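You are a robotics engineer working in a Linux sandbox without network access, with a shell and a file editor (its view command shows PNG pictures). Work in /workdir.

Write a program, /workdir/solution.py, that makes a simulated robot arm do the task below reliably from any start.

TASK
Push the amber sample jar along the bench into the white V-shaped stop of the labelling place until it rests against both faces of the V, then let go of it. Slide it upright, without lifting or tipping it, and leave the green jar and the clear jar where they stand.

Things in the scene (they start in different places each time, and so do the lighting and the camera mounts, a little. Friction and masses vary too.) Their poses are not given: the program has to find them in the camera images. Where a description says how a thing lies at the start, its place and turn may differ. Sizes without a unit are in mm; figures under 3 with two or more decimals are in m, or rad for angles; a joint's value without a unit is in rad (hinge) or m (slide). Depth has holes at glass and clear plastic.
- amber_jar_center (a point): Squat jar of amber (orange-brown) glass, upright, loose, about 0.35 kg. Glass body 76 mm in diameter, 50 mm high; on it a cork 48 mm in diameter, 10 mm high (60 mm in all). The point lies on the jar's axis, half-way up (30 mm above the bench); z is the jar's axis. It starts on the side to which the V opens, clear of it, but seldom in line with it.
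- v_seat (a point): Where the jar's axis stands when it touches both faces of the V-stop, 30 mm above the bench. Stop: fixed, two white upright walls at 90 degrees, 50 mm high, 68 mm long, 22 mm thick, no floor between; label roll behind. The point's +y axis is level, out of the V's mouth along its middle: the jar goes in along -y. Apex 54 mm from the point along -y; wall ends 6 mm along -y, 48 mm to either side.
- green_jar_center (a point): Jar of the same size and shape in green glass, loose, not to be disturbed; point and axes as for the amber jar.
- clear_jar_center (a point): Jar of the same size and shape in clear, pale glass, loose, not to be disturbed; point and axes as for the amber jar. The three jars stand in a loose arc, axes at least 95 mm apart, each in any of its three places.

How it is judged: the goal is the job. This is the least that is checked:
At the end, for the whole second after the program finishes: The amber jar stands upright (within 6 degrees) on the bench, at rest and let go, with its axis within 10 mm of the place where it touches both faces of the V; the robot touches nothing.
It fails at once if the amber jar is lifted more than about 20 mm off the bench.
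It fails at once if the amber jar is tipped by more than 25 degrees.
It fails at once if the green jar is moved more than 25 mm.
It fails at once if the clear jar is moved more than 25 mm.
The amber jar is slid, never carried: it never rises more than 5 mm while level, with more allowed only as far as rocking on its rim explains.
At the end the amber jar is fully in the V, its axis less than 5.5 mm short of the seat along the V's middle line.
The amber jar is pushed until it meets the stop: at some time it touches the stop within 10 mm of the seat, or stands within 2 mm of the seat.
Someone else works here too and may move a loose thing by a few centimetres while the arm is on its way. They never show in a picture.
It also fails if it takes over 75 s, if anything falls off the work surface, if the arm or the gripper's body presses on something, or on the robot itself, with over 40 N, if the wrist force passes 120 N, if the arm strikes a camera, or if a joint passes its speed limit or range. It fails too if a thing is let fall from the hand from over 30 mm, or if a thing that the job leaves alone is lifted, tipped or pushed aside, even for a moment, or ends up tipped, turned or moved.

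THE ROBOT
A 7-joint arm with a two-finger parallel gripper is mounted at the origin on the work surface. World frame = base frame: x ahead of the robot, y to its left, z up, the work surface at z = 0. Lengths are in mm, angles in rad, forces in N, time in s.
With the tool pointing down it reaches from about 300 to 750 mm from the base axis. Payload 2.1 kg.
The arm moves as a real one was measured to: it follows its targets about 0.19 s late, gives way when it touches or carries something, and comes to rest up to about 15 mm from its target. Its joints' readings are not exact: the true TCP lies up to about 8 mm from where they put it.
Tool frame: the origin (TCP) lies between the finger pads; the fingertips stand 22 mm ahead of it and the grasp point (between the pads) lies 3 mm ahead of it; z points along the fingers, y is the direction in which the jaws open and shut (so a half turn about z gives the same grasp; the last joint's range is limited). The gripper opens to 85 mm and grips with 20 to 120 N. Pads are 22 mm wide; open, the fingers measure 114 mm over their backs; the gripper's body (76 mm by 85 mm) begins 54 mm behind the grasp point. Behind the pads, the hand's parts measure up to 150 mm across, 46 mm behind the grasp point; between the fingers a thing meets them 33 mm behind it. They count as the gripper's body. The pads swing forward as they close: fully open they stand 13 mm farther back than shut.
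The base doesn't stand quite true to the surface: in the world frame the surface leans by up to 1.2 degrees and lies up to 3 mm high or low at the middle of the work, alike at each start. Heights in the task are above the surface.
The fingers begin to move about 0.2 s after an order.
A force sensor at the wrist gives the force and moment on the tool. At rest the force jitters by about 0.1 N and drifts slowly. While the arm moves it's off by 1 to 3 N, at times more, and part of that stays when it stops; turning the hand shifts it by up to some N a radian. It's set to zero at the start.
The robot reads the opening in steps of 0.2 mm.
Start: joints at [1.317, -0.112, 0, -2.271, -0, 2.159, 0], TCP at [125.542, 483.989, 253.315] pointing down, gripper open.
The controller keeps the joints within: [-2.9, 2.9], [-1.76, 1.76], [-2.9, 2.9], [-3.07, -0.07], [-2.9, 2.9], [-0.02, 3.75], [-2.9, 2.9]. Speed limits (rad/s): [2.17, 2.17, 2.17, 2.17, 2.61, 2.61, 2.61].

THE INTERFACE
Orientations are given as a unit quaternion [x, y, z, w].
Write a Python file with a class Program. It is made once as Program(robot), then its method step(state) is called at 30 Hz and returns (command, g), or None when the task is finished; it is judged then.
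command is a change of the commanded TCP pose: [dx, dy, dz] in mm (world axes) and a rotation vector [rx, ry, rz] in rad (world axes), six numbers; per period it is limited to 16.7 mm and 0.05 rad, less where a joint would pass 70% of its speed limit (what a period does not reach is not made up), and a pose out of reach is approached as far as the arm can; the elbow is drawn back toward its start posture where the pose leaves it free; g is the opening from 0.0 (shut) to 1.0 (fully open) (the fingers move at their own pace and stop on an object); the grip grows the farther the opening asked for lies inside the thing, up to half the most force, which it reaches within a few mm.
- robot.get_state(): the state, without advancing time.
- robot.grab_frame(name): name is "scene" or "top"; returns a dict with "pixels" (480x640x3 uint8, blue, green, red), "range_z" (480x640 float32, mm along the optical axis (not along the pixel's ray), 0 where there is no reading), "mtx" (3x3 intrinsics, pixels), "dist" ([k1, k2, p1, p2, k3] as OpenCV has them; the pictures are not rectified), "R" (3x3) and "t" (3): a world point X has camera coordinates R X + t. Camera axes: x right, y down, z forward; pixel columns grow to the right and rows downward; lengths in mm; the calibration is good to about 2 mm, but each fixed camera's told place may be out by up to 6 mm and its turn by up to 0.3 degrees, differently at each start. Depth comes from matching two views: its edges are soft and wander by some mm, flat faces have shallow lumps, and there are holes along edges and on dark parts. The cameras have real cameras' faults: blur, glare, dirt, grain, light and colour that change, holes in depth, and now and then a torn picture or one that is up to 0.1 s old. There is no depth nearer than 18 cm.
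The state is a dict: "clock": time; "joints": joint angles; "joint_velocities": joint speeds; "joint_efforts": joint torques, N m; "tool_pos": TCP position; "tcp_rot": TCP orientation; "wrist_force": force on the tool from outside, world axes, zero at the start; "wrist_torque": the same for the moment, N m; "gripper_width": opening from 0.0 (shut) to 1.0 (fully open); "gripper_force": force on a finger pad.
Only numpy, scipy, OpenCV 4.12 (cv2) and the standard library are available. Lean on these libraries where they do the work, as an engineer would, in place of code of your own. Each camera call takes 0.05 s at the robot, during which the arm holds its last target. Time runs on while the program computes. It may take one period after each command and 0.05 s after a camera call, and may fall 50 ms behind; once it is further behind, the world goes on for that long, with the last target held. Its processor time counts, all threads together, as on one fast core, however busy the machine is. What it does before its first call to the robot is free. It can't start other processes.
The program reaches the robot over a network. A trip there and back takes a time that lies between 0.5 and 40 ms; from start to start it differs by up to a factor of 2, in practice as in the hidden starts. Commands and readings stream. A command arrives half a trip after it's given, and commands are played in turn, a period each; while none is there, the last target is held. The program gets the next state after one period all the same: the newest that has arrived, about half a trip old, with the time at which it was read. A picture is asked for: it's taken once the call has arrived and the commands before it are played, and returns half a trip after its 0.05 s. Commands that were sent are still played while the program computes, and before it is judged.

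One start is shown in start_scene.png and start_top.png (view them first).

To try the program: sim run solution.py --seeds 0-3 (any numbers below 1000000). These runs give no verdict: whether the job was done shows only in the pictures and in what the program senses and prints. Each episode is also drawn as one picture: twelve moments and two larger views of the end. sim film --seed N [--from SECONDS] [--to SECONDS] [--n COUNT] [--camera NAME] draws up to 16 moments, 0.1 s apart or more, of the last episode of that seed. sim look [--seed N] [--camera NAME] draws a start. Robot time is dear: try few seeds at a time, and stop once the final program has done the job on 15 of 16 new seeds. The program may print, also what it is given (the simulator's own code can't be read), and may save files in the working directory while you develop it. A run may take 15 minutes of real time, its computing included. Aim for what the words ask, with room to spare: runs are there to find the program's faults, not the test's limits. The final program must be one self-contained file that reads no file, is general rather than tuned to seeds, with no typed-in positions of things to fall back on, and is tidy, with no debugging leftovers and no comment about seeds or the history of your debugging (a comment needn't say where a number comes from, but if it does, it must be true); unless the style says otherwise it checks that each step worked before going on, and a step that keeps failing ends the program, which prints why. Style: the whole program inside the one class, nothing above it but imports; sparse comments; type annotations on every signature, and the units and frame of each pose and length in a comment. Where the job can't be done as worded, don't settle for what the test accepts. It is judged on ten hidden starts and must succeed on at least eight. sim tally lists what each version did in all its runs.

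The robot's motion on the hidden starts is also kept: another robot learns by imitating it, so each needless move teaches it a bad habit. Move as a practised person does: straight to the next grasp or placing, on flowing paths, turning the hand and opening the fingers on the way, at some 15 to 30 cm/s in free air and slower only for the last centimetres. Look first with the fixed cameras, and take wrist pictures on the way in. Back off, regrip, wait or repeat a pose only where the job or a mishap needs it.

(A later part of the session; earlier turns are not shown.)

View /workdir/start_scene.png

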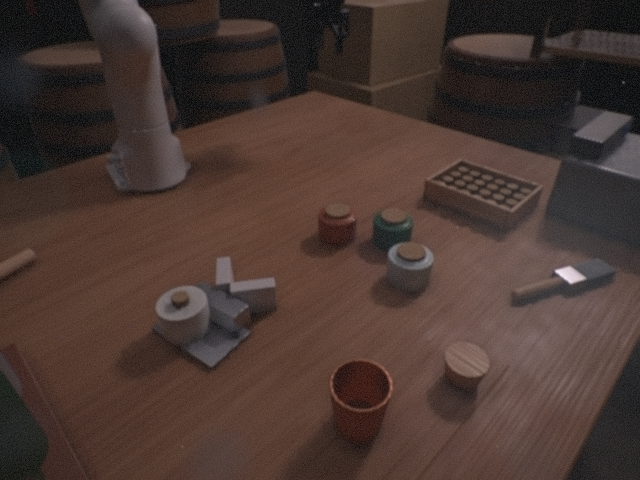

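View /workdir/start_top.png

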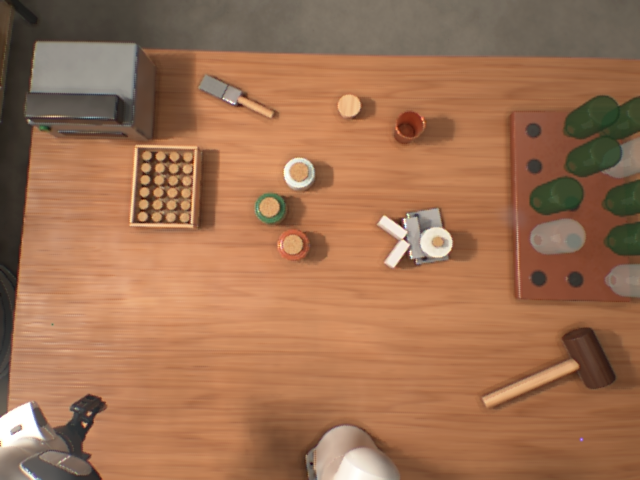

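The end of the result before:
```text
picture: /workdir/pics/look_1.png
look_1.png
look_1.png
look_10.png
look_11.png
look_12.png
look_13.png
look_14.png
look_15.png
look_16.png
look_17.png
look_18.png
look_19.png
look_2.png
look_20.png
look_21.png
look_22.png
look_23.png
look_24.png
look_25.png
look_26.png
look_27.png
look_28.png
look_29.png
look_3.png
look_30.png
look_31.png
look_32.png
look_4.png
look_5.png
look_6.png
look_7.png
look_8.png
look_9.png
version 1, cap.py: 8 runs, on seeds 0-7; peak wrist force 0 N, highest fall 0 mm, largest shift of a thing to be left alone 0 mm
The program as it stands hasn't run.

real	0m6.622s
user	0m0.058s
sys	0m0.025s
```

```bash
cd /workdir; cat > m.py <<'E'
import cv2,numpy as np
ims=[]
for k in range(1,33):
    i=cv2.imread(f'pics/look_{k}.png'); s=i.shape[1]/640
    i=cv2.resize(i,(640,480))[80:330,180:500].copy(); cv2.putText(i,str(k+7),(5,240),0,0.7,(255,255,255),2); ims.append(i)
ims+= [ims[0]*0]*4
cv2.imwrite('m.png',np.vstack([np.hstack(ims[r*6:r*6+6]) for r in range(6)]))
E
python3 m.py
```

View /workdir/m.png

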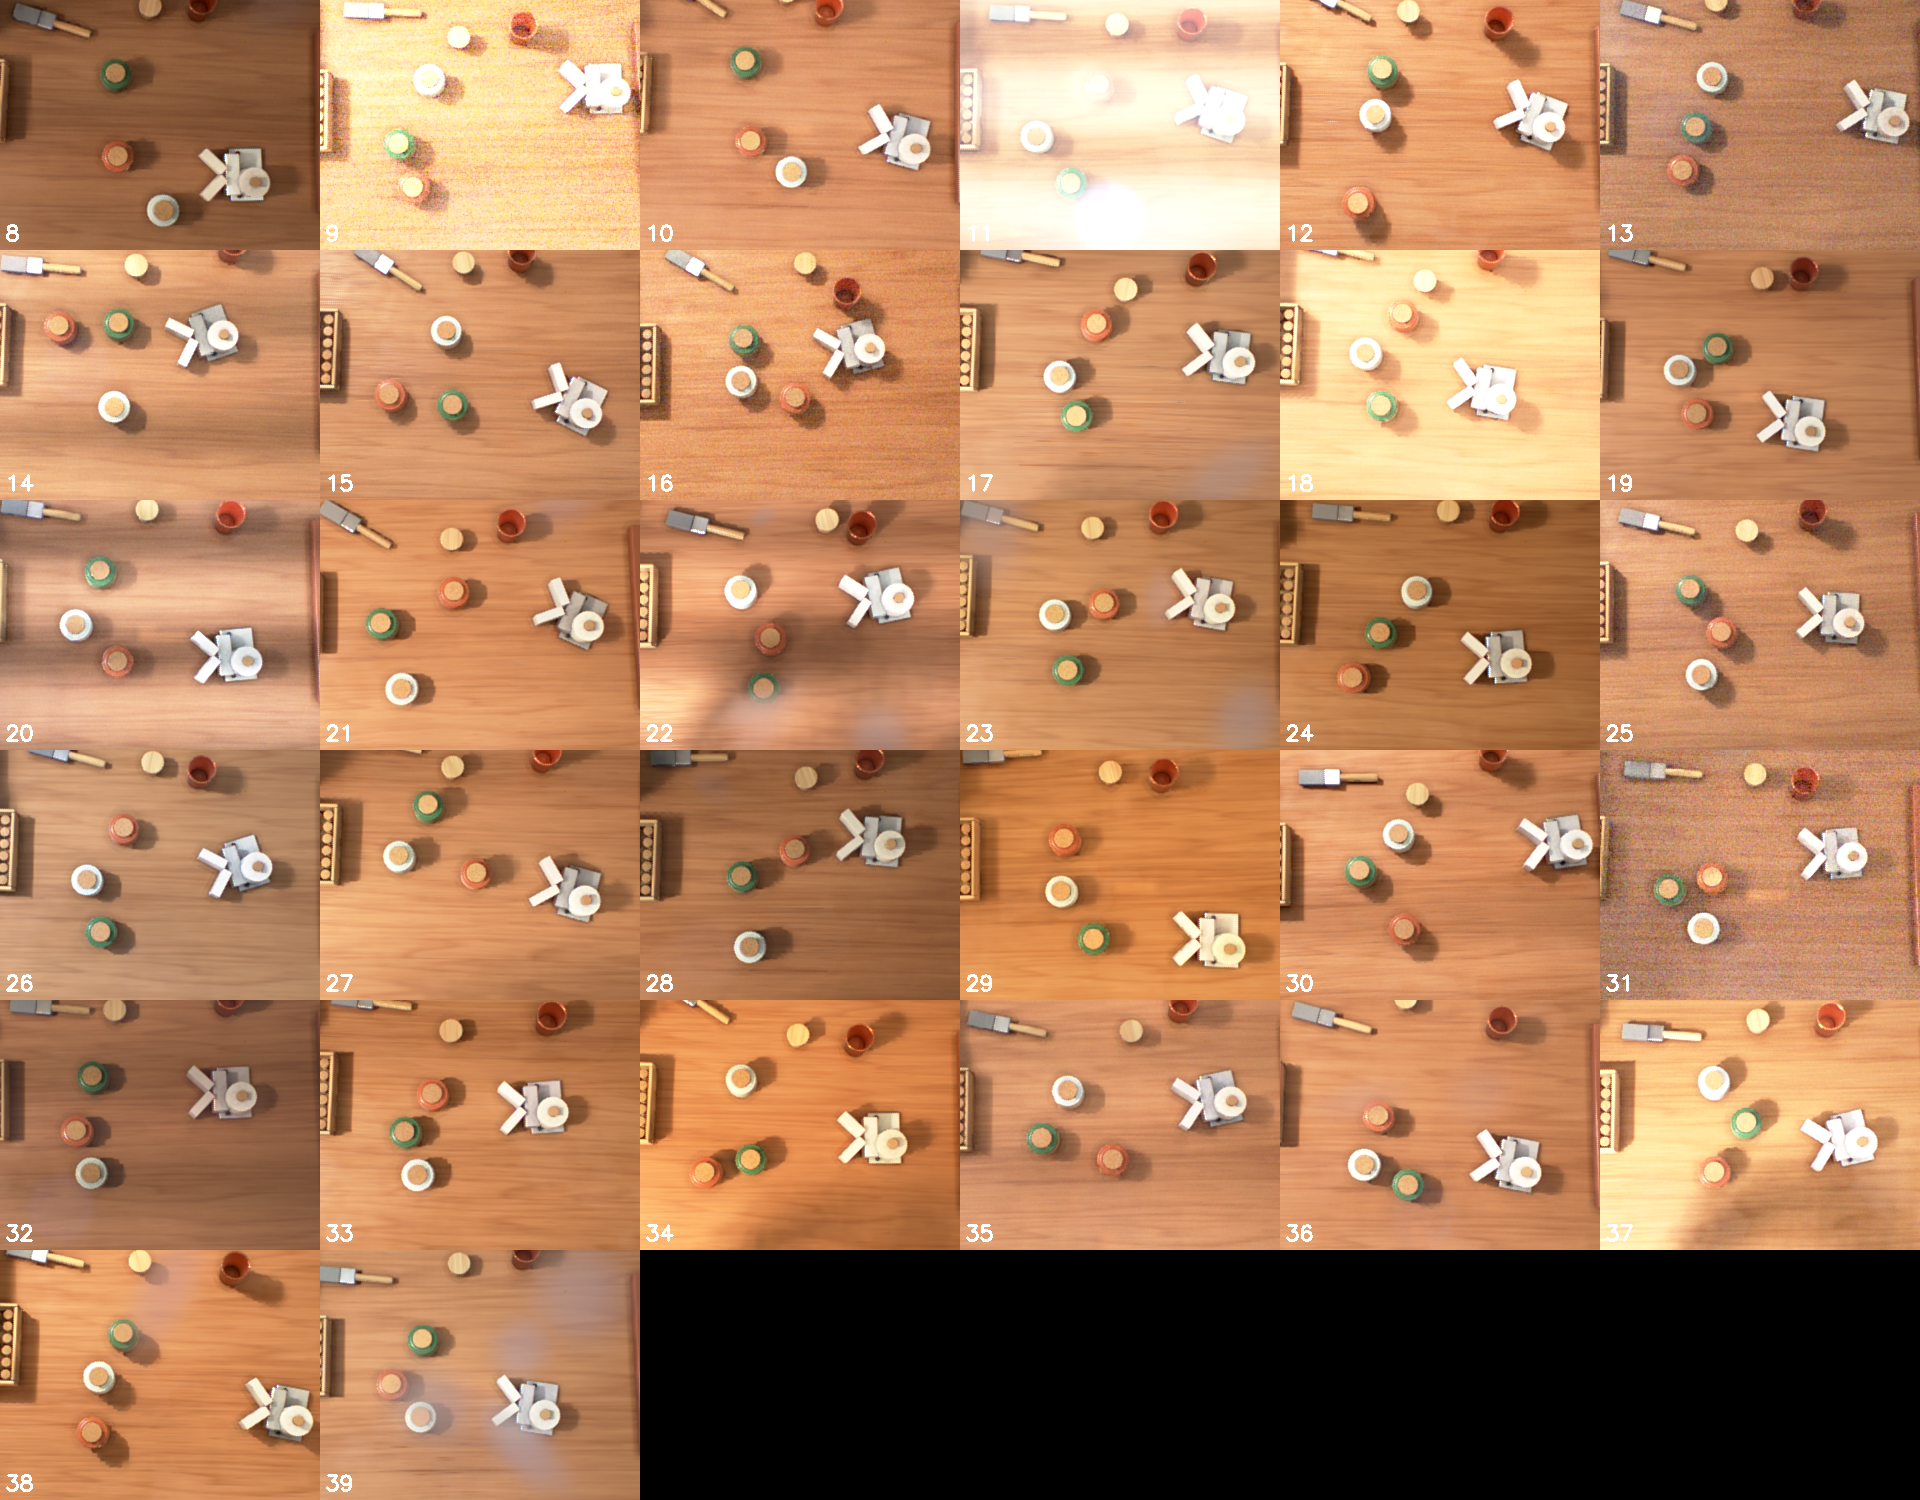

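```bash
cd /workdir; cat > p.py <<'E'
import pickle,glob,cv2,numpy as np,time
from scipy.optimize import least_squares
np.set_printoptions(precision=1,suppress=True)
def cloud(f):
    u,v=np.meshgrid(np.arange(640.),np.arange(480.))
    n=cv2.undistortPoints(np.stack([u,v],-1).reshape(-1,1,2),f['mtx'],f['dist']).reshape(480,640,2)
    z=f['range_z']; P=np.dstack([n*z[...,None],z]); X=(P-f['t'])@f['R']; ok=z>0
    m=ok&(X[...,0]>250)&(X[...,0]<750)&(abs(X[...,1])<350)&(abs(X[...,2])<20)
    for _ in range(3):
        A=np.c_[X[m][:,:2],np.ones(m.sum())];c=np.linalg.lstsq(A,X[m][:,2],rcond=None)[0]
        h=X[...,2]-X[...,:2]@c[:2]-c[2]; m&=abs(h)<7
    X[...,2]=h
    return X,ok,c
if __name__=='__main__':
  D=[pickle.load(open(f,'rb')) for f in sorted(glob.glob('data/f*.pkl'))]
  out=[]
  for d in D[:4]:
    row=[]
    X,ok,c=cloud(d[1]['top'][0])
    n,l,st,ce=cv2.connectedComponentsWithStats((ok&(X[...,2]>42)&(X[...,2]<70)).astype(np.uint8))
    cs=[X[l==k].mean(0)[:2] for k in range(1,n) if 550<st[k,4]<900 and abs(st[k,2]-st[k,3])<5 and max(st[k,2:4])<38]
    print(cs)
    for nme in ('top','scene'):
        X,ok,c=cloud(d[1][nme][0]); P=X[ok]
        c0=cs[0]; Q=P[np.linalg.norm(P[:,:2]-c0,axis=1)<60]
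        im=np.zeros((400,480,3),np.uint8)
        for q in Q: cv2.circle(im,(int(240+(q[0]-c0[0])*3.3),int(200-(q[1]-c0[1])*3.3)),2,[int(x) for x in cv2.applyColorMap(np.uint8([[np.clip((q[2]+10)*255/90,0,255)]]),cv2.COLORMAP_TURBO)[0,0]],-1)
        cv2.circle(im,(240,200),int(38*3.3),(255,255,255)); row.append(im)
        im=np.zeros((400,480,3),np.uint8)
        if nme=='scene':
            T=Q[Q[:,2]>56]; c0=T[:,:2].mean(0); print(c0-cs[0])
        for q in Q: cv2.circle(im,(int(np.linalg.norm(q[:2]-c0)*5),int(350-q[2]*5)),1,(255,255,255),-1)
        cv2.polylines(im,[np.int32([[0,50],[120,50],[120,100],[190,100],[190,350]])],False,(0,0,255))
        row.append(im)
    out.append(np.hstack(row))
  cv2.imwrite('m.png',np.vstack(out))
E
python3 p.py
```

View /workdir/m.png

```text
[array([645.6,  28.9]), array([ 613.3, -334.9]), array([595.7, 156.5]), array([456.5, 149.3])]
[3.6 3.7]
[array([696. , 155.1]), array([551.4, 139.4]), array([523.3, 241.2])]
[ 11.4 -14.3]
[array([677.8, 166.4]), array([ 594.5, -213.6]), array([492.4, 279.6]), array([481.9, 137.5])]
[-4.   1.2]
[array([665.3,  81.1]), array([541.9, 110.4]), array([438.6, 154. ])]
[ 0.9 -8.3]
```

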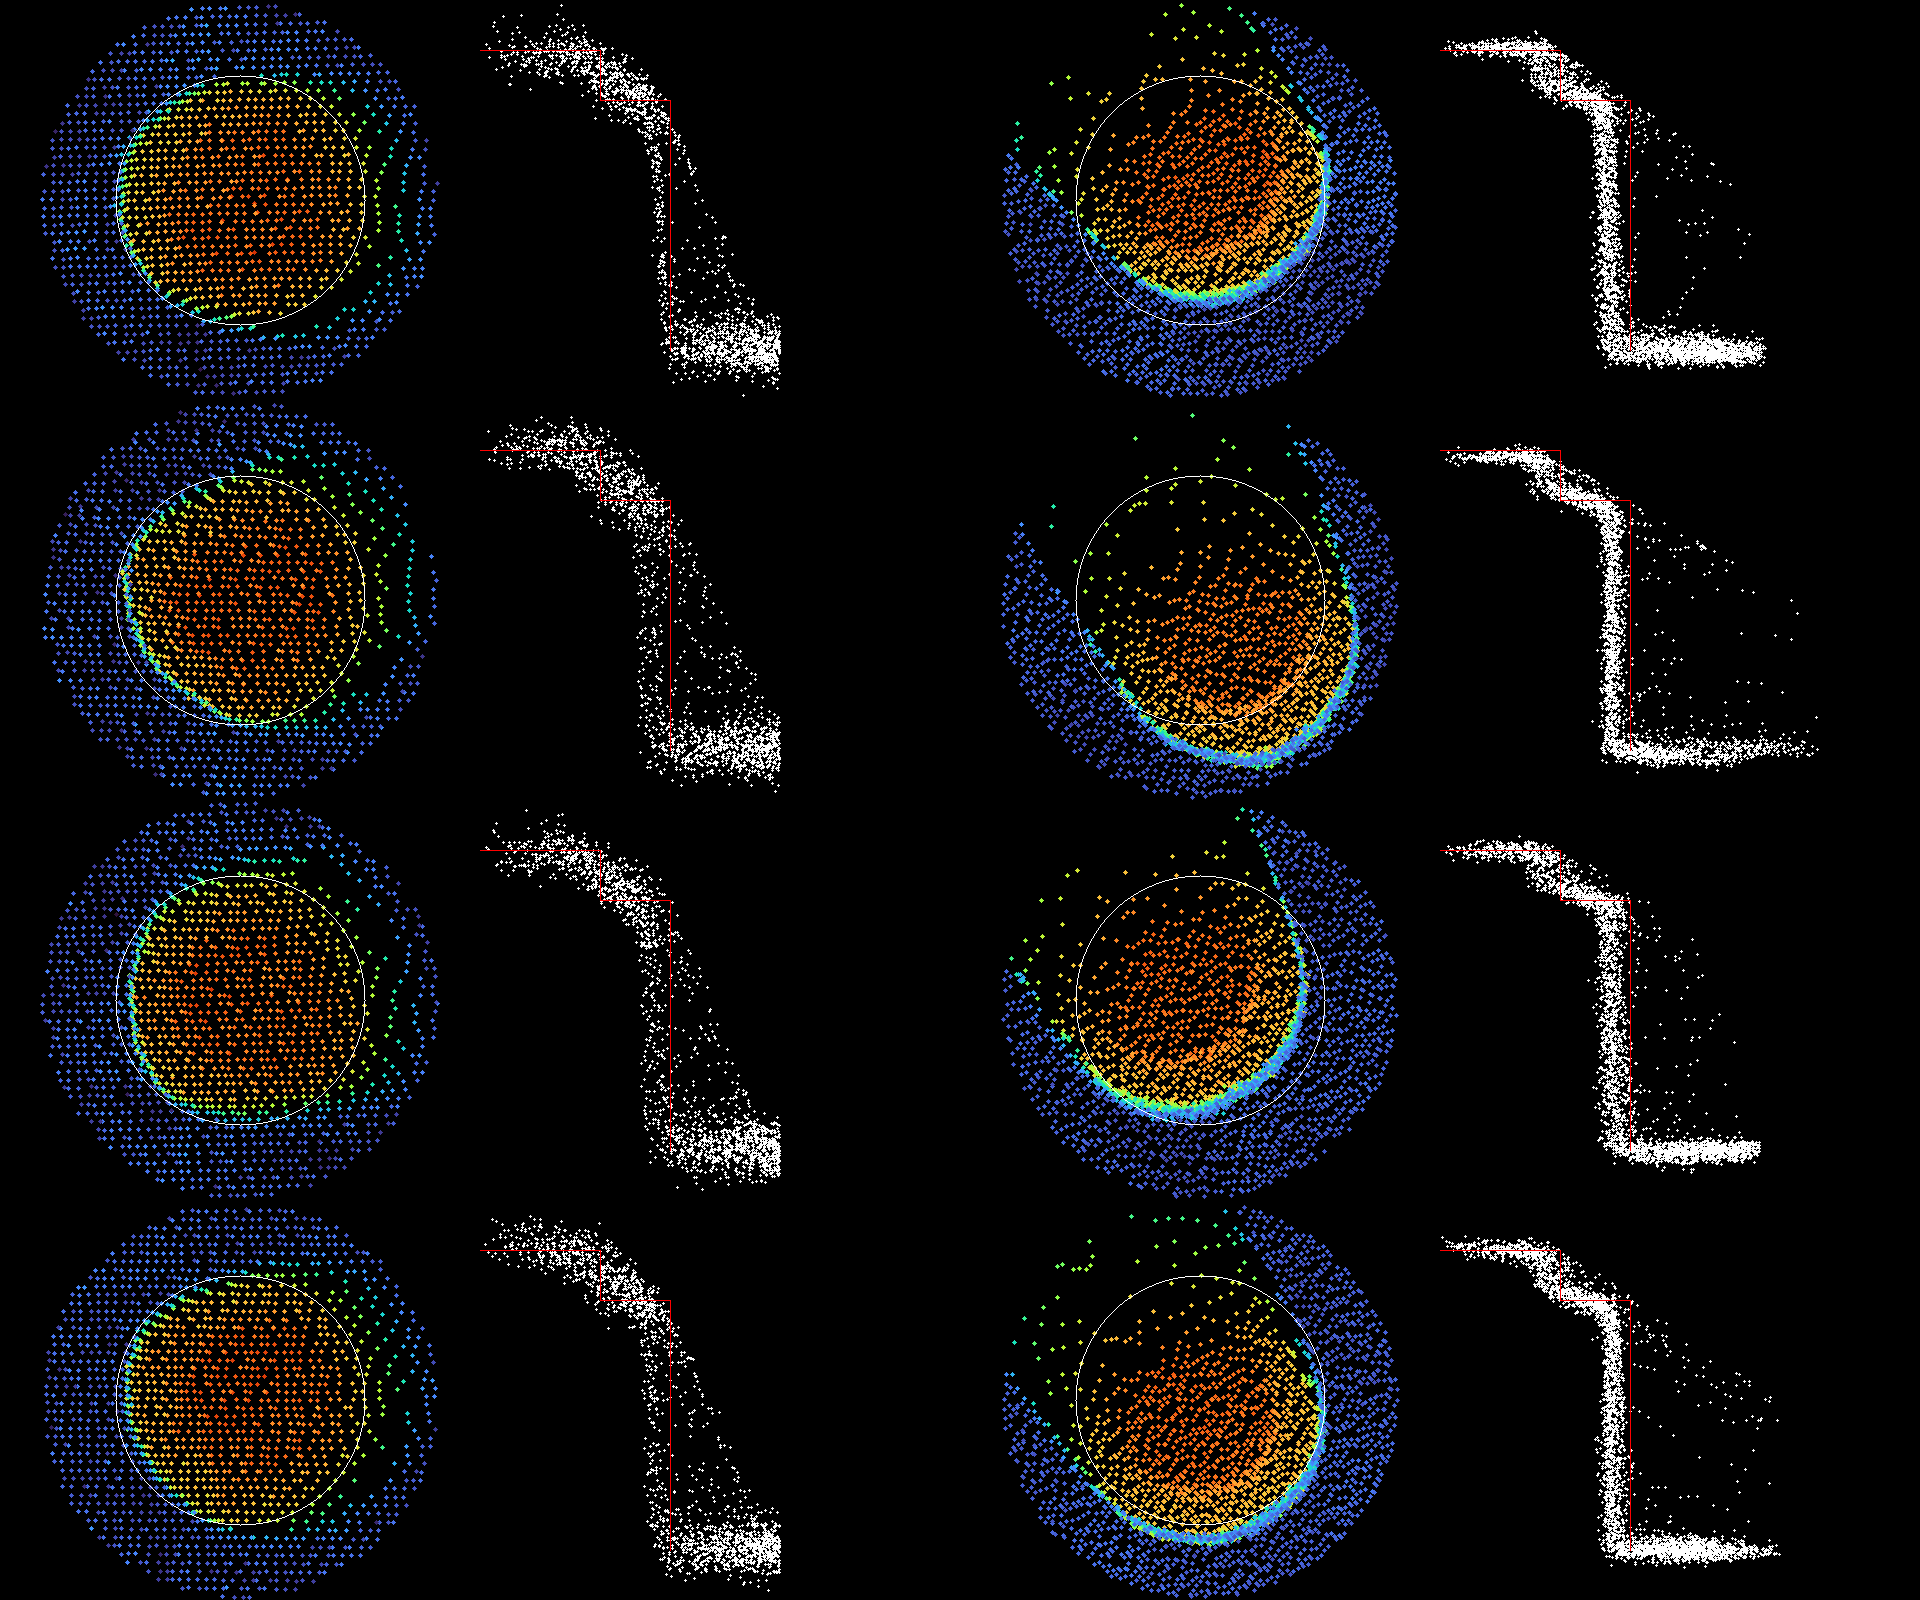

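```bash
cd /workdir; cat > exp1.py <<'E'
import numpy as np, pickle
from scipy.spatial.transform import Rotation as Rot
class Program:
    def __init__(self, robot):
        self.r=robot; self.g=self.run(); self.log=[]; self.fr=[]
    def step(self, s):
        self.s=s
        return next(self.g,None)
    def mv(self,d,yaw,T,hold=0):
        n=int(T*30); u=np.linspace(0,1,n+1); e=np.diff(u**3*(10-15*u+6*u*u))
        for k in list(e)+[0]*hold:
            self.c=self.c+np.r_[d,yaw]*k; self.log.append((self.s,self.c))
            yield np.r_[np.array(d)*k,0,0,yaw*k],0.6
    def snap(self):
        self.fr.append((self.s,self.r.grab_frame('scene'),self.r.grab_frame('top')))
    def run(self):
        self.c=np.r_[125.542, 483.989, 253.315,0]
        self.snap()
        yield from self.mv([355,-454,-145],0.25,2.8,20); self.snap()
        yield from self.mv([0,0,-62],0,0.8,20); self.snap()
        yield from self.mv([0,-100,0],0.6,1.5,20); self.snap()
        yield from self.mv([10,0,0],0.0,0.5,20)
        yield from self.mv([-5,-5,0],0.0,0.5,20)
        pickle.dump((self.log,self.fr),open('/workdir/data/e1.pkl','wb'))
E
sim run exp1.py --seeds 0; cat > a1.py <<'E'
import pickle,numpy as np,cv2
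from p import cloud
from scipy.spatial.transform import Rotation as Rot
np.set_printoptions(precision=1,suppress=True,linewidth=200)
log,fr=pickle.load(open('data/e1.pkl','rb'))
for s,c in log[::4]:
    R=Rot.from_quat(s['tcp_rot']).as_matrix()
    print('%.2f'%s['clock'],c[:3],s['tool_pos']-c[:3],'yaw %.1f'%np.degrees(np.arctan2(R[1,0],R[0,0])-c[3]-1.317),np.degrees(R[:2,2]),s['wrist_force'],'%.2f'%s['gripper_width'])
rows=[]
for s,a,b in fr[1:]:
    X,ok,c=cloud(a); i=cv2.applyColorMap(np.clip((X[...,2]+10)*255/200,0,255).astype(np.uint8),cv2.COLORMAP_TURBO); i[~ok]=0
    rows.append(np.hstack([np.clip(a['pixels']*1.6,0,255).astype(np.uint8),i,b['pixels']]))
cv2.imwrite('m.png',np.vstack(rows))
E
python3 a1.py; python3 -c "import matplotlib"
```

View /workdir/m.png

```text
seed 0: ran (11.2 s)
  peaks (forces smoothed over 0.04 s; joint_speed as a share of its limit): {'wrist_N': 0.9, 'joint_speed': 0.41}
seed 0 drawn, picture: /workdir/pics/film_9_0.png
1 run
0.00 [125.5 484.  253.3] [-0.2 -0.7 -0.6] yaw -0.0 [-0.  -0.1] [0. 0. 0.] 1.00
0.24 [126.2 483.1 253. ] [-0.9  0.2 -0.4] yaw -0.0 [-0.  -0.1] [ 0.  -0.1  0. ] 1.00
0.38 [129.2 479.3 251.8] [-3.9  4.   0.8] yaw -0.1 [-0.  -0.1] [-0.1  0.   0.3] 0.92
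0.51 [135.8 470.8 249.1] [-10.3  11.6   2.6] yaw -0.5 [-0.1 -0.2] [-0.5  0.3  0.1] 0.70
0.64 [146.8 456.9 244.6] [-18.4  21.8   4. ] yaw -1.0 [-0.2 -0.6] [-0.7  0.9  0.4] 0.60
0.78 [162.3 437.  238.3] [-26.   33.    5.2] yaw -1.5 [-0.4 -1.1] [-1.3  0.8  0.3] 0.60
0.91 [182.3 411.4 230.1] [-32.6  44.4   7.6] yaw -2.0 [-0.7 -1.4] [-0.7  0.4 -0.4] 0.60
1.04 [206.4 380.6 220.3] [-37.9  54.4  10.7] yaw -2.4 [-0.8 -1.5] [-0.5  1.1  0.4] 0.60
1.18 [233.9 345.4 209.1] [-42.   62.2  13.7] yaw -2.7 [-0.9 -1.5] [-0.3  0.1  0. ] 0.60
1.31 [263.8 307.2 196.8] [-44.9  67.3  16.1] yaw -3.0 [-0.9 -1.5] [-1.6  1.  -0.4] 0.60
1.44 [295.1 267.1 184.1] [-46.8  69.7  17.9] yaw -3.3 [-0.9 -1.4] [-0.1 -0.4 -0.2] 0.60
1.57 [326.7 226.7 171.1] [-47.9  69.3  18.9] yaw -3.4 [-1.  -1.2] [-0.6  0.5 -0.1] 0.60
1.71 [357.5 187.4 158.6] [-48.5  66.8  19.5] yaw -3.4 [-1.  -0.9] [ 0.6  0.5 -0.6] 0.60
1.84 [386.3 150.5 146.8] [-49.3  62.5  21.4] yaw -3.4 [-1.  -0.2] [-0.  -0.2 -0.3] 0.60
1.98 [412.2 117.4 136.2] [-49.   56.9  22.1] yaw -3.1 [-0.8  0.5] [ 0.1 -0.7  0.2] 0.60
2.11 [434.3  89.1 127.2] [-47.7  48.   19.7] yaw -2.6 [-0.5  0.5] [-0.3 -0.2 -0.1] 0.60
2.24 [452.1  66.3 119.9] [-43.9  39.7  17.2] yaw -2.2 [-0.5  0.6] [-0.1 -0.8  0.1] 0.60
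2.38 [465.4  49.4 114.5] [-37.1  31.3  14.5] yaw -1.8 [-0.5  0.6] [-0.8 -0.6 -0.1] 0.60
2.51 [474.1  38.3 111. ] [-28.9  22.   10.9] yaw -1.4 [-0.5  0.4] [-0.7 -0.6 -0.5] 0.60
2.64 [478.7  32.3 109.1] [-20.8  11.3   6.9] yaw -1.1 [-0.6  0.1] [ 0.  -0.5 -0.3] 0.60
2.77 [480.4  30.2 108.4] [-14.2   3.3   3.5] yaw -0.8 [-0.7 -0.2] [ 0.1 -0.2 -0.8] 0.60
2.91 [480.5  30.  108.3] [-9.8 -0.9  1.1] yaw -0.5 [-0.8 -0.3] [ 0.  -0.5 -0.2] 0.60
3.04 [480.5  30.  108.3] [-8.1 -1.5  0.1] yaw -0.4 [-0.9 -0.4] [-0.4  0.2 -0.1] 0.60
3.17 [480.5  30.  108.3] [-7.8 -0.6 -0.1] yaw -0.4 [-0.9 -0.3] [-0.5  0.1 -0.3] 0.60
3.31 [480.5  30.  108.3] [-7.7 -0.  -0.3] yaw -0.3 [-0.9 -0.2] [-0.4  0.  -0.2] 0.60
3.44 [480.5  30.  108.3] [-7.6  0.2 -0.5] yaw -0.4 [-0.9 -0.1] [-0.5  0.1 -0. ] 0.60
3.58 [480.5  30.  108.3] [-7.6  0.3 -0.7] yaw -0.4 [-0.9 -0. ] [-0.7  0.1  0. ] 0.60
3.83 [480.5  30.  104.3] [-7.4  0.4  3. ] yaw -0.4 [-1.   0.1] [-0.7 -0.1 -0.1] 0.60
3.96 [480.5  30.   91.3] [-7.2  0.7 15.8] yaw -0.4 [-0.9  0.2] [-0.7  0.1  0.3] 0.60
4.09 [480.5  30.   72.5] [-6.   0.6 31.1] yaw -0.4 [-0.7  0. ] [-0.5  0.1  0.8] 0.60
4.22 [480.5  30.   55.8] [-4.7  0.3 36.4] yaw -0.4 [-0.6 -0.1] [-0.1 -0.5  1. ] 0.60
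4.36 [480.5  30.   47.3] [-4.8  0.2 26.5] yaw -0.3 [-0.6 -0.2] [-0.4  0.1 -0.4] 0.60
4.49 [480.5  30.   46.3] [-6.6 -0.4  9.4] yaw -0.3 [-0.9 -0.5] [-0.4  0.5 -1. ] 0.60
4.62 [480.5  30.   46.3] [-8.3 -1.1 -0.9] yaw -0.2 [-1.2 -0.7] [-0.6 -0.1 -0.9] 0.60
4.76 [480.5  30.   46.3] [-8.2 -1.  -2.6] yaw -0.3 [-1.2 -0.6] [-0.5  0.  -0.3] 0.60
4.89 [480.5  30.   46.3] [-6.9 -0.8 -2.1] yaw -0.3 [-1.1 -0.4] [-0.4  0.1 -0. ] 0.60
5.03 [480.5  30.   46.3] [-6.3 -0.4 -1.9] yaw -0.4 [-1.  -0.3] [-0.6  0.2 -0.2] 0.60
5.16 [480.5  30.   46.3] [-6.3 -0.1 -2.1] yaw -0.4 [-1.1 -0.2] [-0.9 -0.1 -0.2] 0.60
5.41 [480.5  28.8  46.3] [-6.3  1.4 -2.3] yaw -0.9 [-1.1  0. ] [-0.6  0.1 -0.1] 0.60
5.54 [480.5  24.2  46.3] [-6.3  6.3 -2.4] yaw -2.5 [-1.1  0.1] [-0.5 -0.  -0.1] 0.60
5.67 [480.5  15.1  46.3] [-6.2 14.1 -2.6] yaw -4.9 [-1.1  0.1] [-0.2  0.4  0.2] 0.60
5.81 [480.5   2.   46.3] [-5.9 21.8 -2.8] yaw -7.4 [-1.1  0.1] [-0.4  0.8  0.1] 0.60
5.94 [480.5 -13.8  46.3] [-5.5 27.1 -3. ] yaw -9.4 [-1.1  0.1] [-0.1  0.6  0.1] 0.60
6.08 [480.5 -30.3  46.3] [-5.4 29.  -3.2] yaw -10.5 [-1.1  0.1] [-0.8  0.9  0.2] 0.60
6.21 [480.5 -45.6  46.3] [-5.8 27.2 -3.4] yaw -10.5 [-1.1  0.2] [-1.4 -0.4  0.2] 0.60
6.34 [480.5 -57.8  46.3] [-6.1 22.5 -3.1] yaw -9.4 [-1.1  0.2] [-1.4 -0.4  0.2] 0.60
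6.47 [480.5 -65.8  46.3] [-6.3 15.7 -2.6] yaw -7.3 [-1.   0.2] [-1.6 -0.2  0.3] 0.60
6.61 [480.5 -69.4  46.3] [-6.4  8.4 -2.1] yaw -4.8 [-0.9  0.3] [-1.5 -0.6 -0.2] 0.60
6.74 [480.5 -70.   46.3] [-6.5  2.8 -1.7] yaw -2.7 [-0.8  0.3] [-1.6 -0.6  0.2] 0.60
6.88 [480.5 -70.   46.3] [-6.4  0.9 -1.6] yaw -1.6 [-0.8  0.3] [-1.5 -0.4  0.1] 0.60
7.01 [480.5 -70.   46.3] [-6.3  1.7 -1.6] yaw -1.2 [-0.8  0.3] [-1.5 -0.3  0. ] 0.60
7.14 [480.5 -70.   46.3] [-6.2  2.6 -1.7] yaw -1.0 [-0.8  0.3] [-1.5  0.   0.3] 0.60
7.28 [480.5 -70.   46.3] [-6.2  2.9 -1.7] yaw -0.9 [-0.8  0.3] [-1.3 -0.  -0.2] 0.60
7.41 [480.5 -70.   46.3] [-6.2  2.7 -1.7] yaw -0.8 [-0.8  0.3] [-1.6 -0.2  0.1] 0.60
7.66 [481.8 -70.   46.3] [-7.5  2.4 -1.8] yaw -0.8 [-0.8  0.4] [-1.2 -0.  -0.1] 0.60
7.79 [486.2 -70.   46.3] [-11.6   2.4  -1.6] yaw -0.7 [-0.8  0.4] [-1.3  0.  -0.3] 0.60
7.92 [490.  -70.   46.3] [-13.4   2.5  -0.6] yaw -0.7 [-0.6  0.3] [-1.6  0.1  0.1] 0.60
8.06 [490.5 -70.   46.3] [-9.8  2.5  0.9] yaw -0.6 [-0.2  0.3] [-1.2 -0.  -0.1] 0.60
8.19 [490.5 -70.   46.3] [-6.6  2.5  1.1] yaw -0.5 [-0.1  0.3] [-1.3 -0.1  0.3] 0.60
8.32 [490.5 -70.   46.3] [-5.7  2.3  0.4] yaw -0.4 [-0.1  0.3] [-1.5 -0.7  0.2] 0.60
8.46 [490.5 -70.   46.3] [-5.7  2.2 -0.1] yaw -0.4 [-0.1  0.3] [-1.5 -0.2  0.1] 0.60
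8.59 [490.5 -70.   46.3] [-5.7  2.1 -0.1] yaw -0.4 [-0.1  0.3] [-1.5 -0.3  0.1] 0.60
8.72 [490.5 -70.   46.3] [-5.7  2.1 -0.1] yaw -0.3 [-0.1  0.3] [-1.4 -0.3  0.1] 0.60
8.86 [489.5 -71.1  46.3] [-4.6  3.1 -0.1] yaw -0.3 [-0.1  0.3] [-1.5 -0.3  0. ] 0.60
8.99 [487.1 -73.4  46.3] [-2.3  5.2 -0.1] yaw -0.3 [-0.1  0.3] [-1.6 -0.3  0.3] 0.60
9.12 [485.6 -74.9  46.3] [-1.   5.3 -0.1] yaw -0.4 [-0.1  0.3] [-1.5 -0.1  0.3] 0.60
9.26 [485.5 -75.   46.3] [-1.3  2.9 -0.1] yaw -0.6 [-0.1  0.3] [-1.5 -0.4  0.2] 0.60
9.39 [485.5 -75.   46.3] [-1.5  1.4 -0.2] yaw -0.7 [-0.1  0.2] [-1.5 -0.1 -0. ] 0.60
9.53 [485.5 -75.   46.3] [-1.6  1.3 -0.2] yaw -0.7 [-0.2  0.2] [-1.3 -0.2 -0.2] 0.60
9.66 [485.5 -75.   46.3] [-1.5  1.6 -0.2] yaw -0.6 [-0.2  0.3] [-1.4 -0.5  0. ] 0.60
9.79 [485.5 -75.   46.3] [-1.5  1.8 -0.2] yaw -0.6 [-0.2  0.3] [-1.5 -0.3 -0. ] 0.60
Traceback (most recent call last):
  File "<string>", line 1, in <module>
    import matplotlib
ModuleNotFoundError: No module named 'matplotlib'
```

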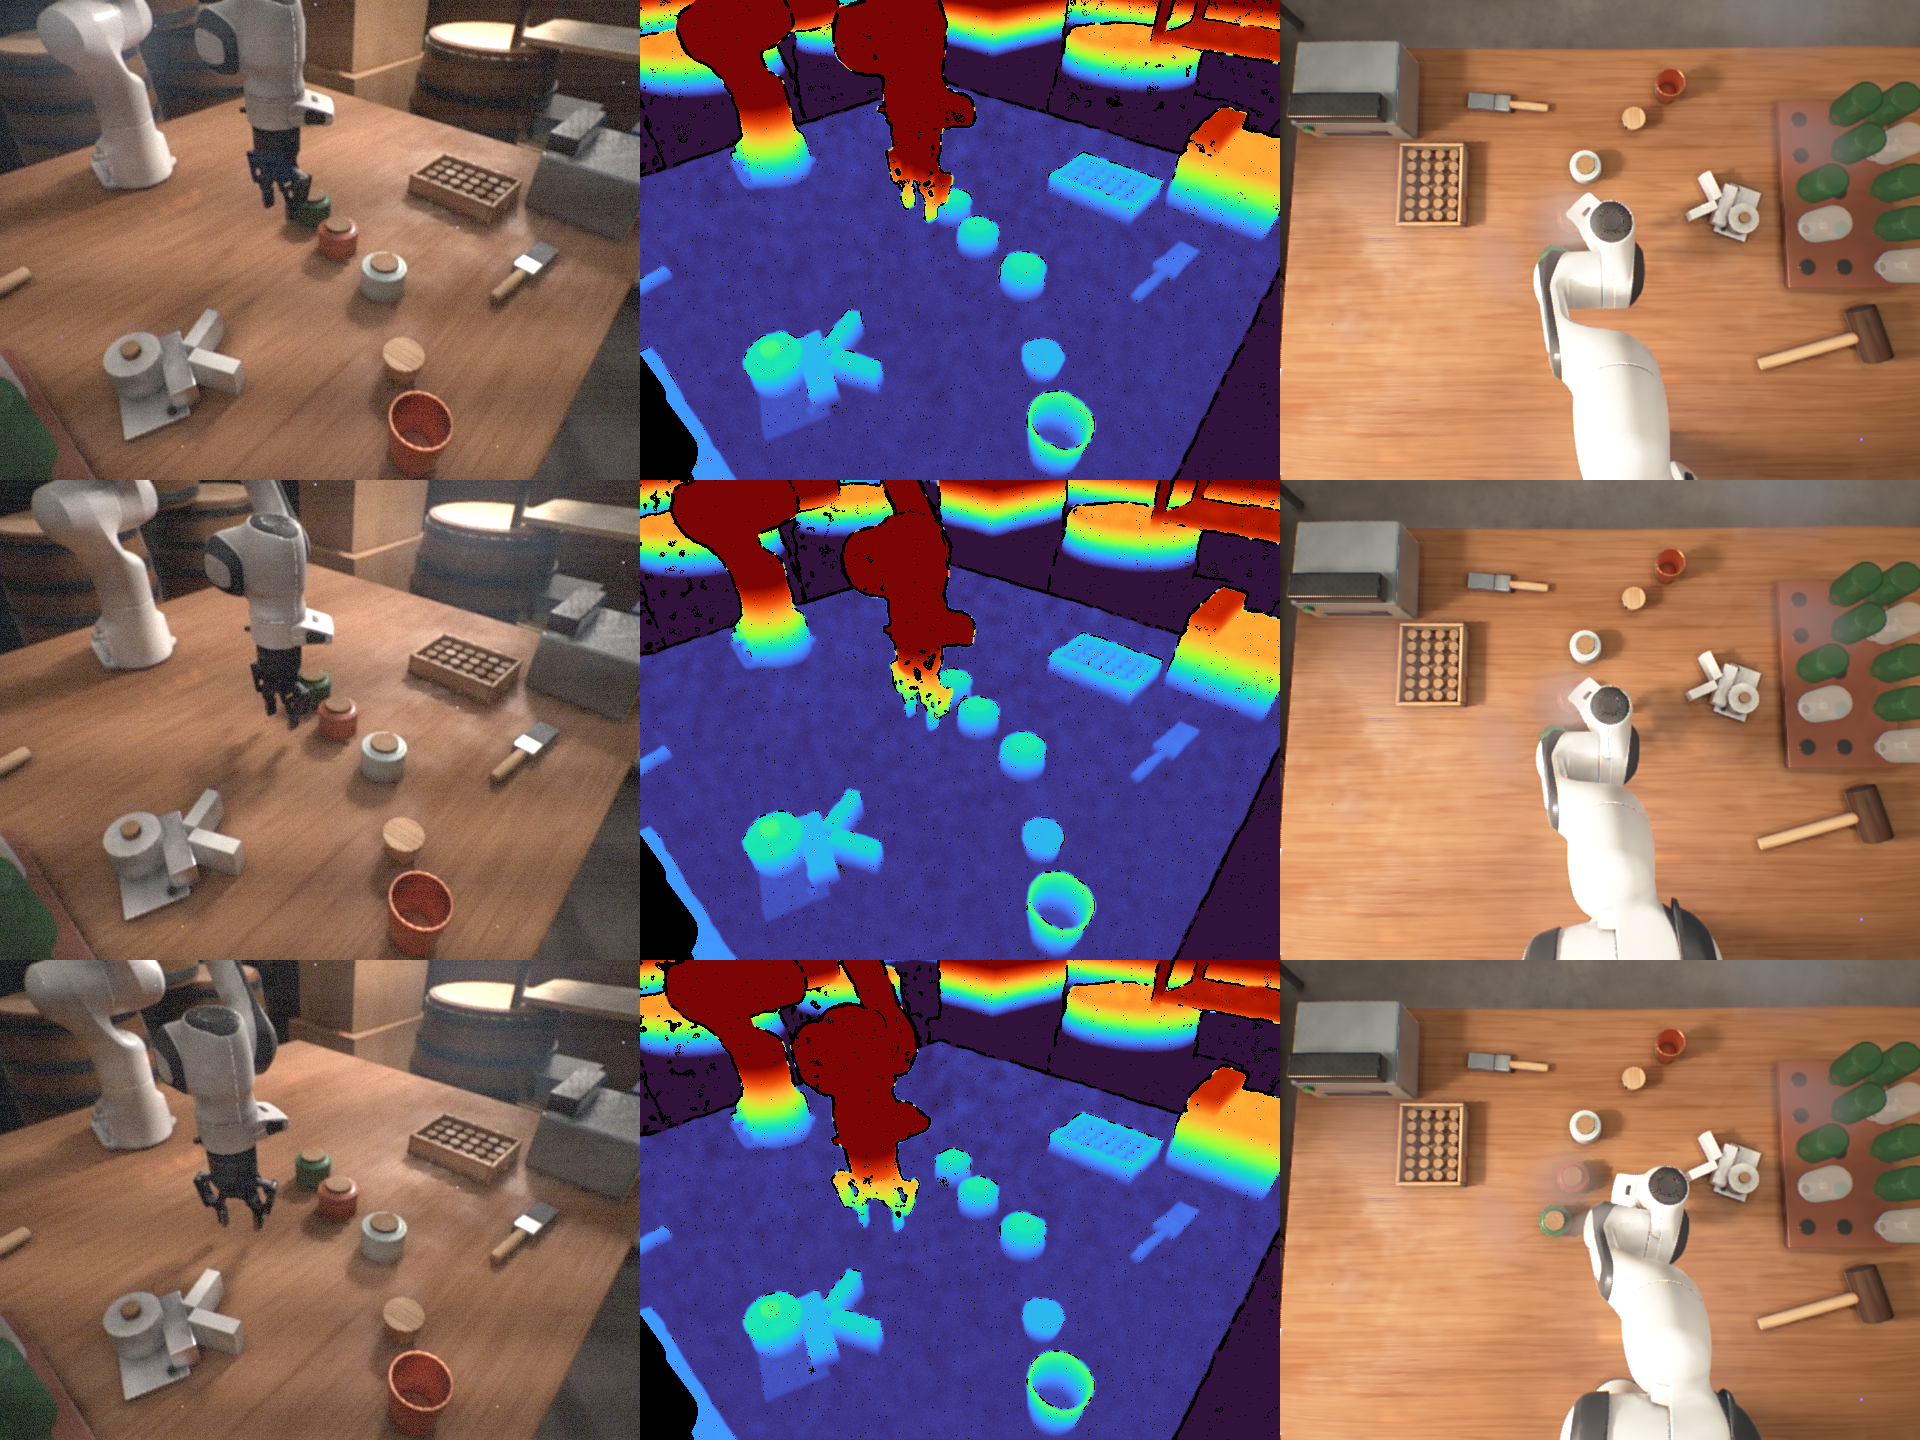

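```bash
cd /workdir; cat > a2.py <<'E'
import pickle,numpy as np,cv2
from p import cloud
from scipy.optimize import least_squares
from scipy.spatial.transform import Rotation as Rot
np.set_printoptions(precision=1,suppress=True,linewidth=200)
log,fr=pickle.load(open('data/e1.pkl','rb'))
rows=[]
for s,a,b in fr[1:]:
    X,ok,c=cloud(a); X[...,2]+=X[...,:2]@c[:2]+c[2]; R=Rot.from_quat(s['tcp_rot']).as_matrix()
    P=(X[ok]-s['tool_pos'])@R; P=P[(abs(P[:,0])<70)&(abs(P[:,1])<80)&(P[:,2]<35)&(P[:,2]>-280)]
    for ax in (0,1):
        im=np.zeros((960,320,3),np.uint8)
        for q in P: cv2.circle(im,(int(160+q[ax]*2.5),int(850+q[2]*3)),1,[int(x) for x in cv2.applyColorMap(np.uint8([[np.clip((q[1-ax]+60)*2,0,255)]]),cv2.COLORMAP_TURBO)[0,0]],-1)
        cv2.line(im,(160,0),(160,960),(255,255,255))
        for z in range(-250,40,50): cv2.putText(im,str(z),(0,850+z*3),0,.5,(255,255,255)); cv2.line(im,(0,850+3*z),(320,850+3*z),(90,90,90))
        rows.append(im)
    print(c)
    for z in range(-260,-50,10):
        Q=P[(P[:,2]>z)&(P[:,2]<z+10)][:,:2]
        r=least_squares(lambda x:np.linalg.norm(Q-x[:2],axis=1)-x[2],[0,0,40],loss='cauchy',f_scale=1.)
        print(z,len(Q),r.x,'%.2f'%np.median(abs(r.fun)))
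cv2.imwrite('m.png',np.hstack(rows))
E
python3 a2.py
```

View /workdir/m.png

```text
[ 0.  -0.   3.9]
-260 695 [ 0.1 -3.3 46.8] 1.35
-250 630 [ 87.8 -58.8 146.3] 2.13
-240 525 [ 0.3 -3.4 43.6] 0.92
-230 459 [-2.3 -1.2 41.6] 0.83
-220 444 [-2.3 -2.6 44.3] 0.63
-210 446 [-1.7 -2.4 44.5] 0.85
-200 752 [ 15.9 -11.   62.9] 1.77
-190 607 [ 28.5 -21.4  78.6] 2.09
-180 489 [14.8 -9.3 60.9] 1.67
-170 211 [-2.3  0.4 40.6] 2.25
-160 298 [-1.1 -3.2 37.5] 1.76
-150 288 [-2.9 -1.4 36.2] 0.67
-140 254 [-2.7 -0.6 35.3] 0.66
-130 261 [-1.3 -2.1 36.9] 0.83
-120 190 [-1.1 -2.4 36.6] 0.77
-110 119 [ 24.  -10.3  52.3] 1.79
-100 203 [170.3 -21.8 186.6] 1.52
-90 375 [176.5  -8.8 191.9] 2.71
-80 256 [248.2  -2.6 264.5] 3.21
-70 231 [747.   14.3 760.8] 3.30
-60 174 [209.6  -2.  227.7] 3.40
[ 0. -0.  4.]
-260 556 [ 0.3 -5.2 47.8] 1.22
-250 453 [-0.6 -4.8 44.5] 1.50
-240 394 [-2.  -2.6 40.8] 0.74
-230 401 [-2.  -2.1 42. ] 0.85
-220 359 [-2.8 -0.9 42.6] 0.56
-210 376 [-2.8 -0.6 42.4] 0.73
-200 743 [ 14.9 -10.2  61.7] 2.74
-190 539 [ 54.9 -49.7 115.9] 2.09
-180 414 [ 165.8 -173.   279. ] 2.29
-170 146 [13.4 -9.  56.1] 2.89
-160 241 [-3.  -3.3 35.3] 1.56
-150 203 [-3.5 -2.5 35.6] 0.71
-140 146 [-2.8 -2.4 35.5] 0.62
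-130 174 [-2.3 -2.4 35.9] 0.55
-120 119 [-2.5 -2.3 35.1] 0.81
-110 97 [ 22.9 -10.5  52.2] 1.83
-100 140 [135.2 -15.2 151.4] 2.01
-90 328 [185.2 -15.1 200.9] 2.65
-80 203 [210.9 -15.8 225.9] 3.22
-70 172 [208.2  -2.8 225. ] 3.59
-60 179 [ 7.8 -2.6 33. ] 12.30
[ 0.  -0.   4.2]
-260 560 [-0.4 -2.7 44.1] 0.91
-250 440 [-1.5 -1.7 40.6] 0.97
-240 405 [-1.  -1.6 39.3] 0.57
-230 490 [ 0.5 -2.4 41.6] 0.91
-220 458 [-0.5 -2.8 43.4] 0.64
-210 447 [ 0.2 -3.  44.3] 0.69
-200 710 [14.9 -8.3 58.3] 1.85
-190 577 [14.  -6.5 56.6] 1.66
-180 500 [12.4 -4.3 54.6] 1.27
-170 171 [ 3.8 -0.7 44. ] 1.93
-160 287 [ 4.8 -2.  39.6] 0.91
-150 273 [ 1.  -1.6 36.7] 0.57
-140 250 [-0.5 -1.2 35. ] 0.53
-130 236 [-1.8 -0.6 33.9] 0.45
-120 152 [-0.7 -0.4 34.3] 0.67
-110 95 [12.2 -2.9 39.3] 1.40
-100 259 [ 97.2  -3.5 110.1] 1.52
-90 464 [136.1  -2.2 147.8] 3.22
-80 273 [2298.1    4.8 2307.7] 3.15
-70 248 [263.7  -1.  277.7] 2.68
-60 242 [ 38.  -10.1  54.5] 6.98
```

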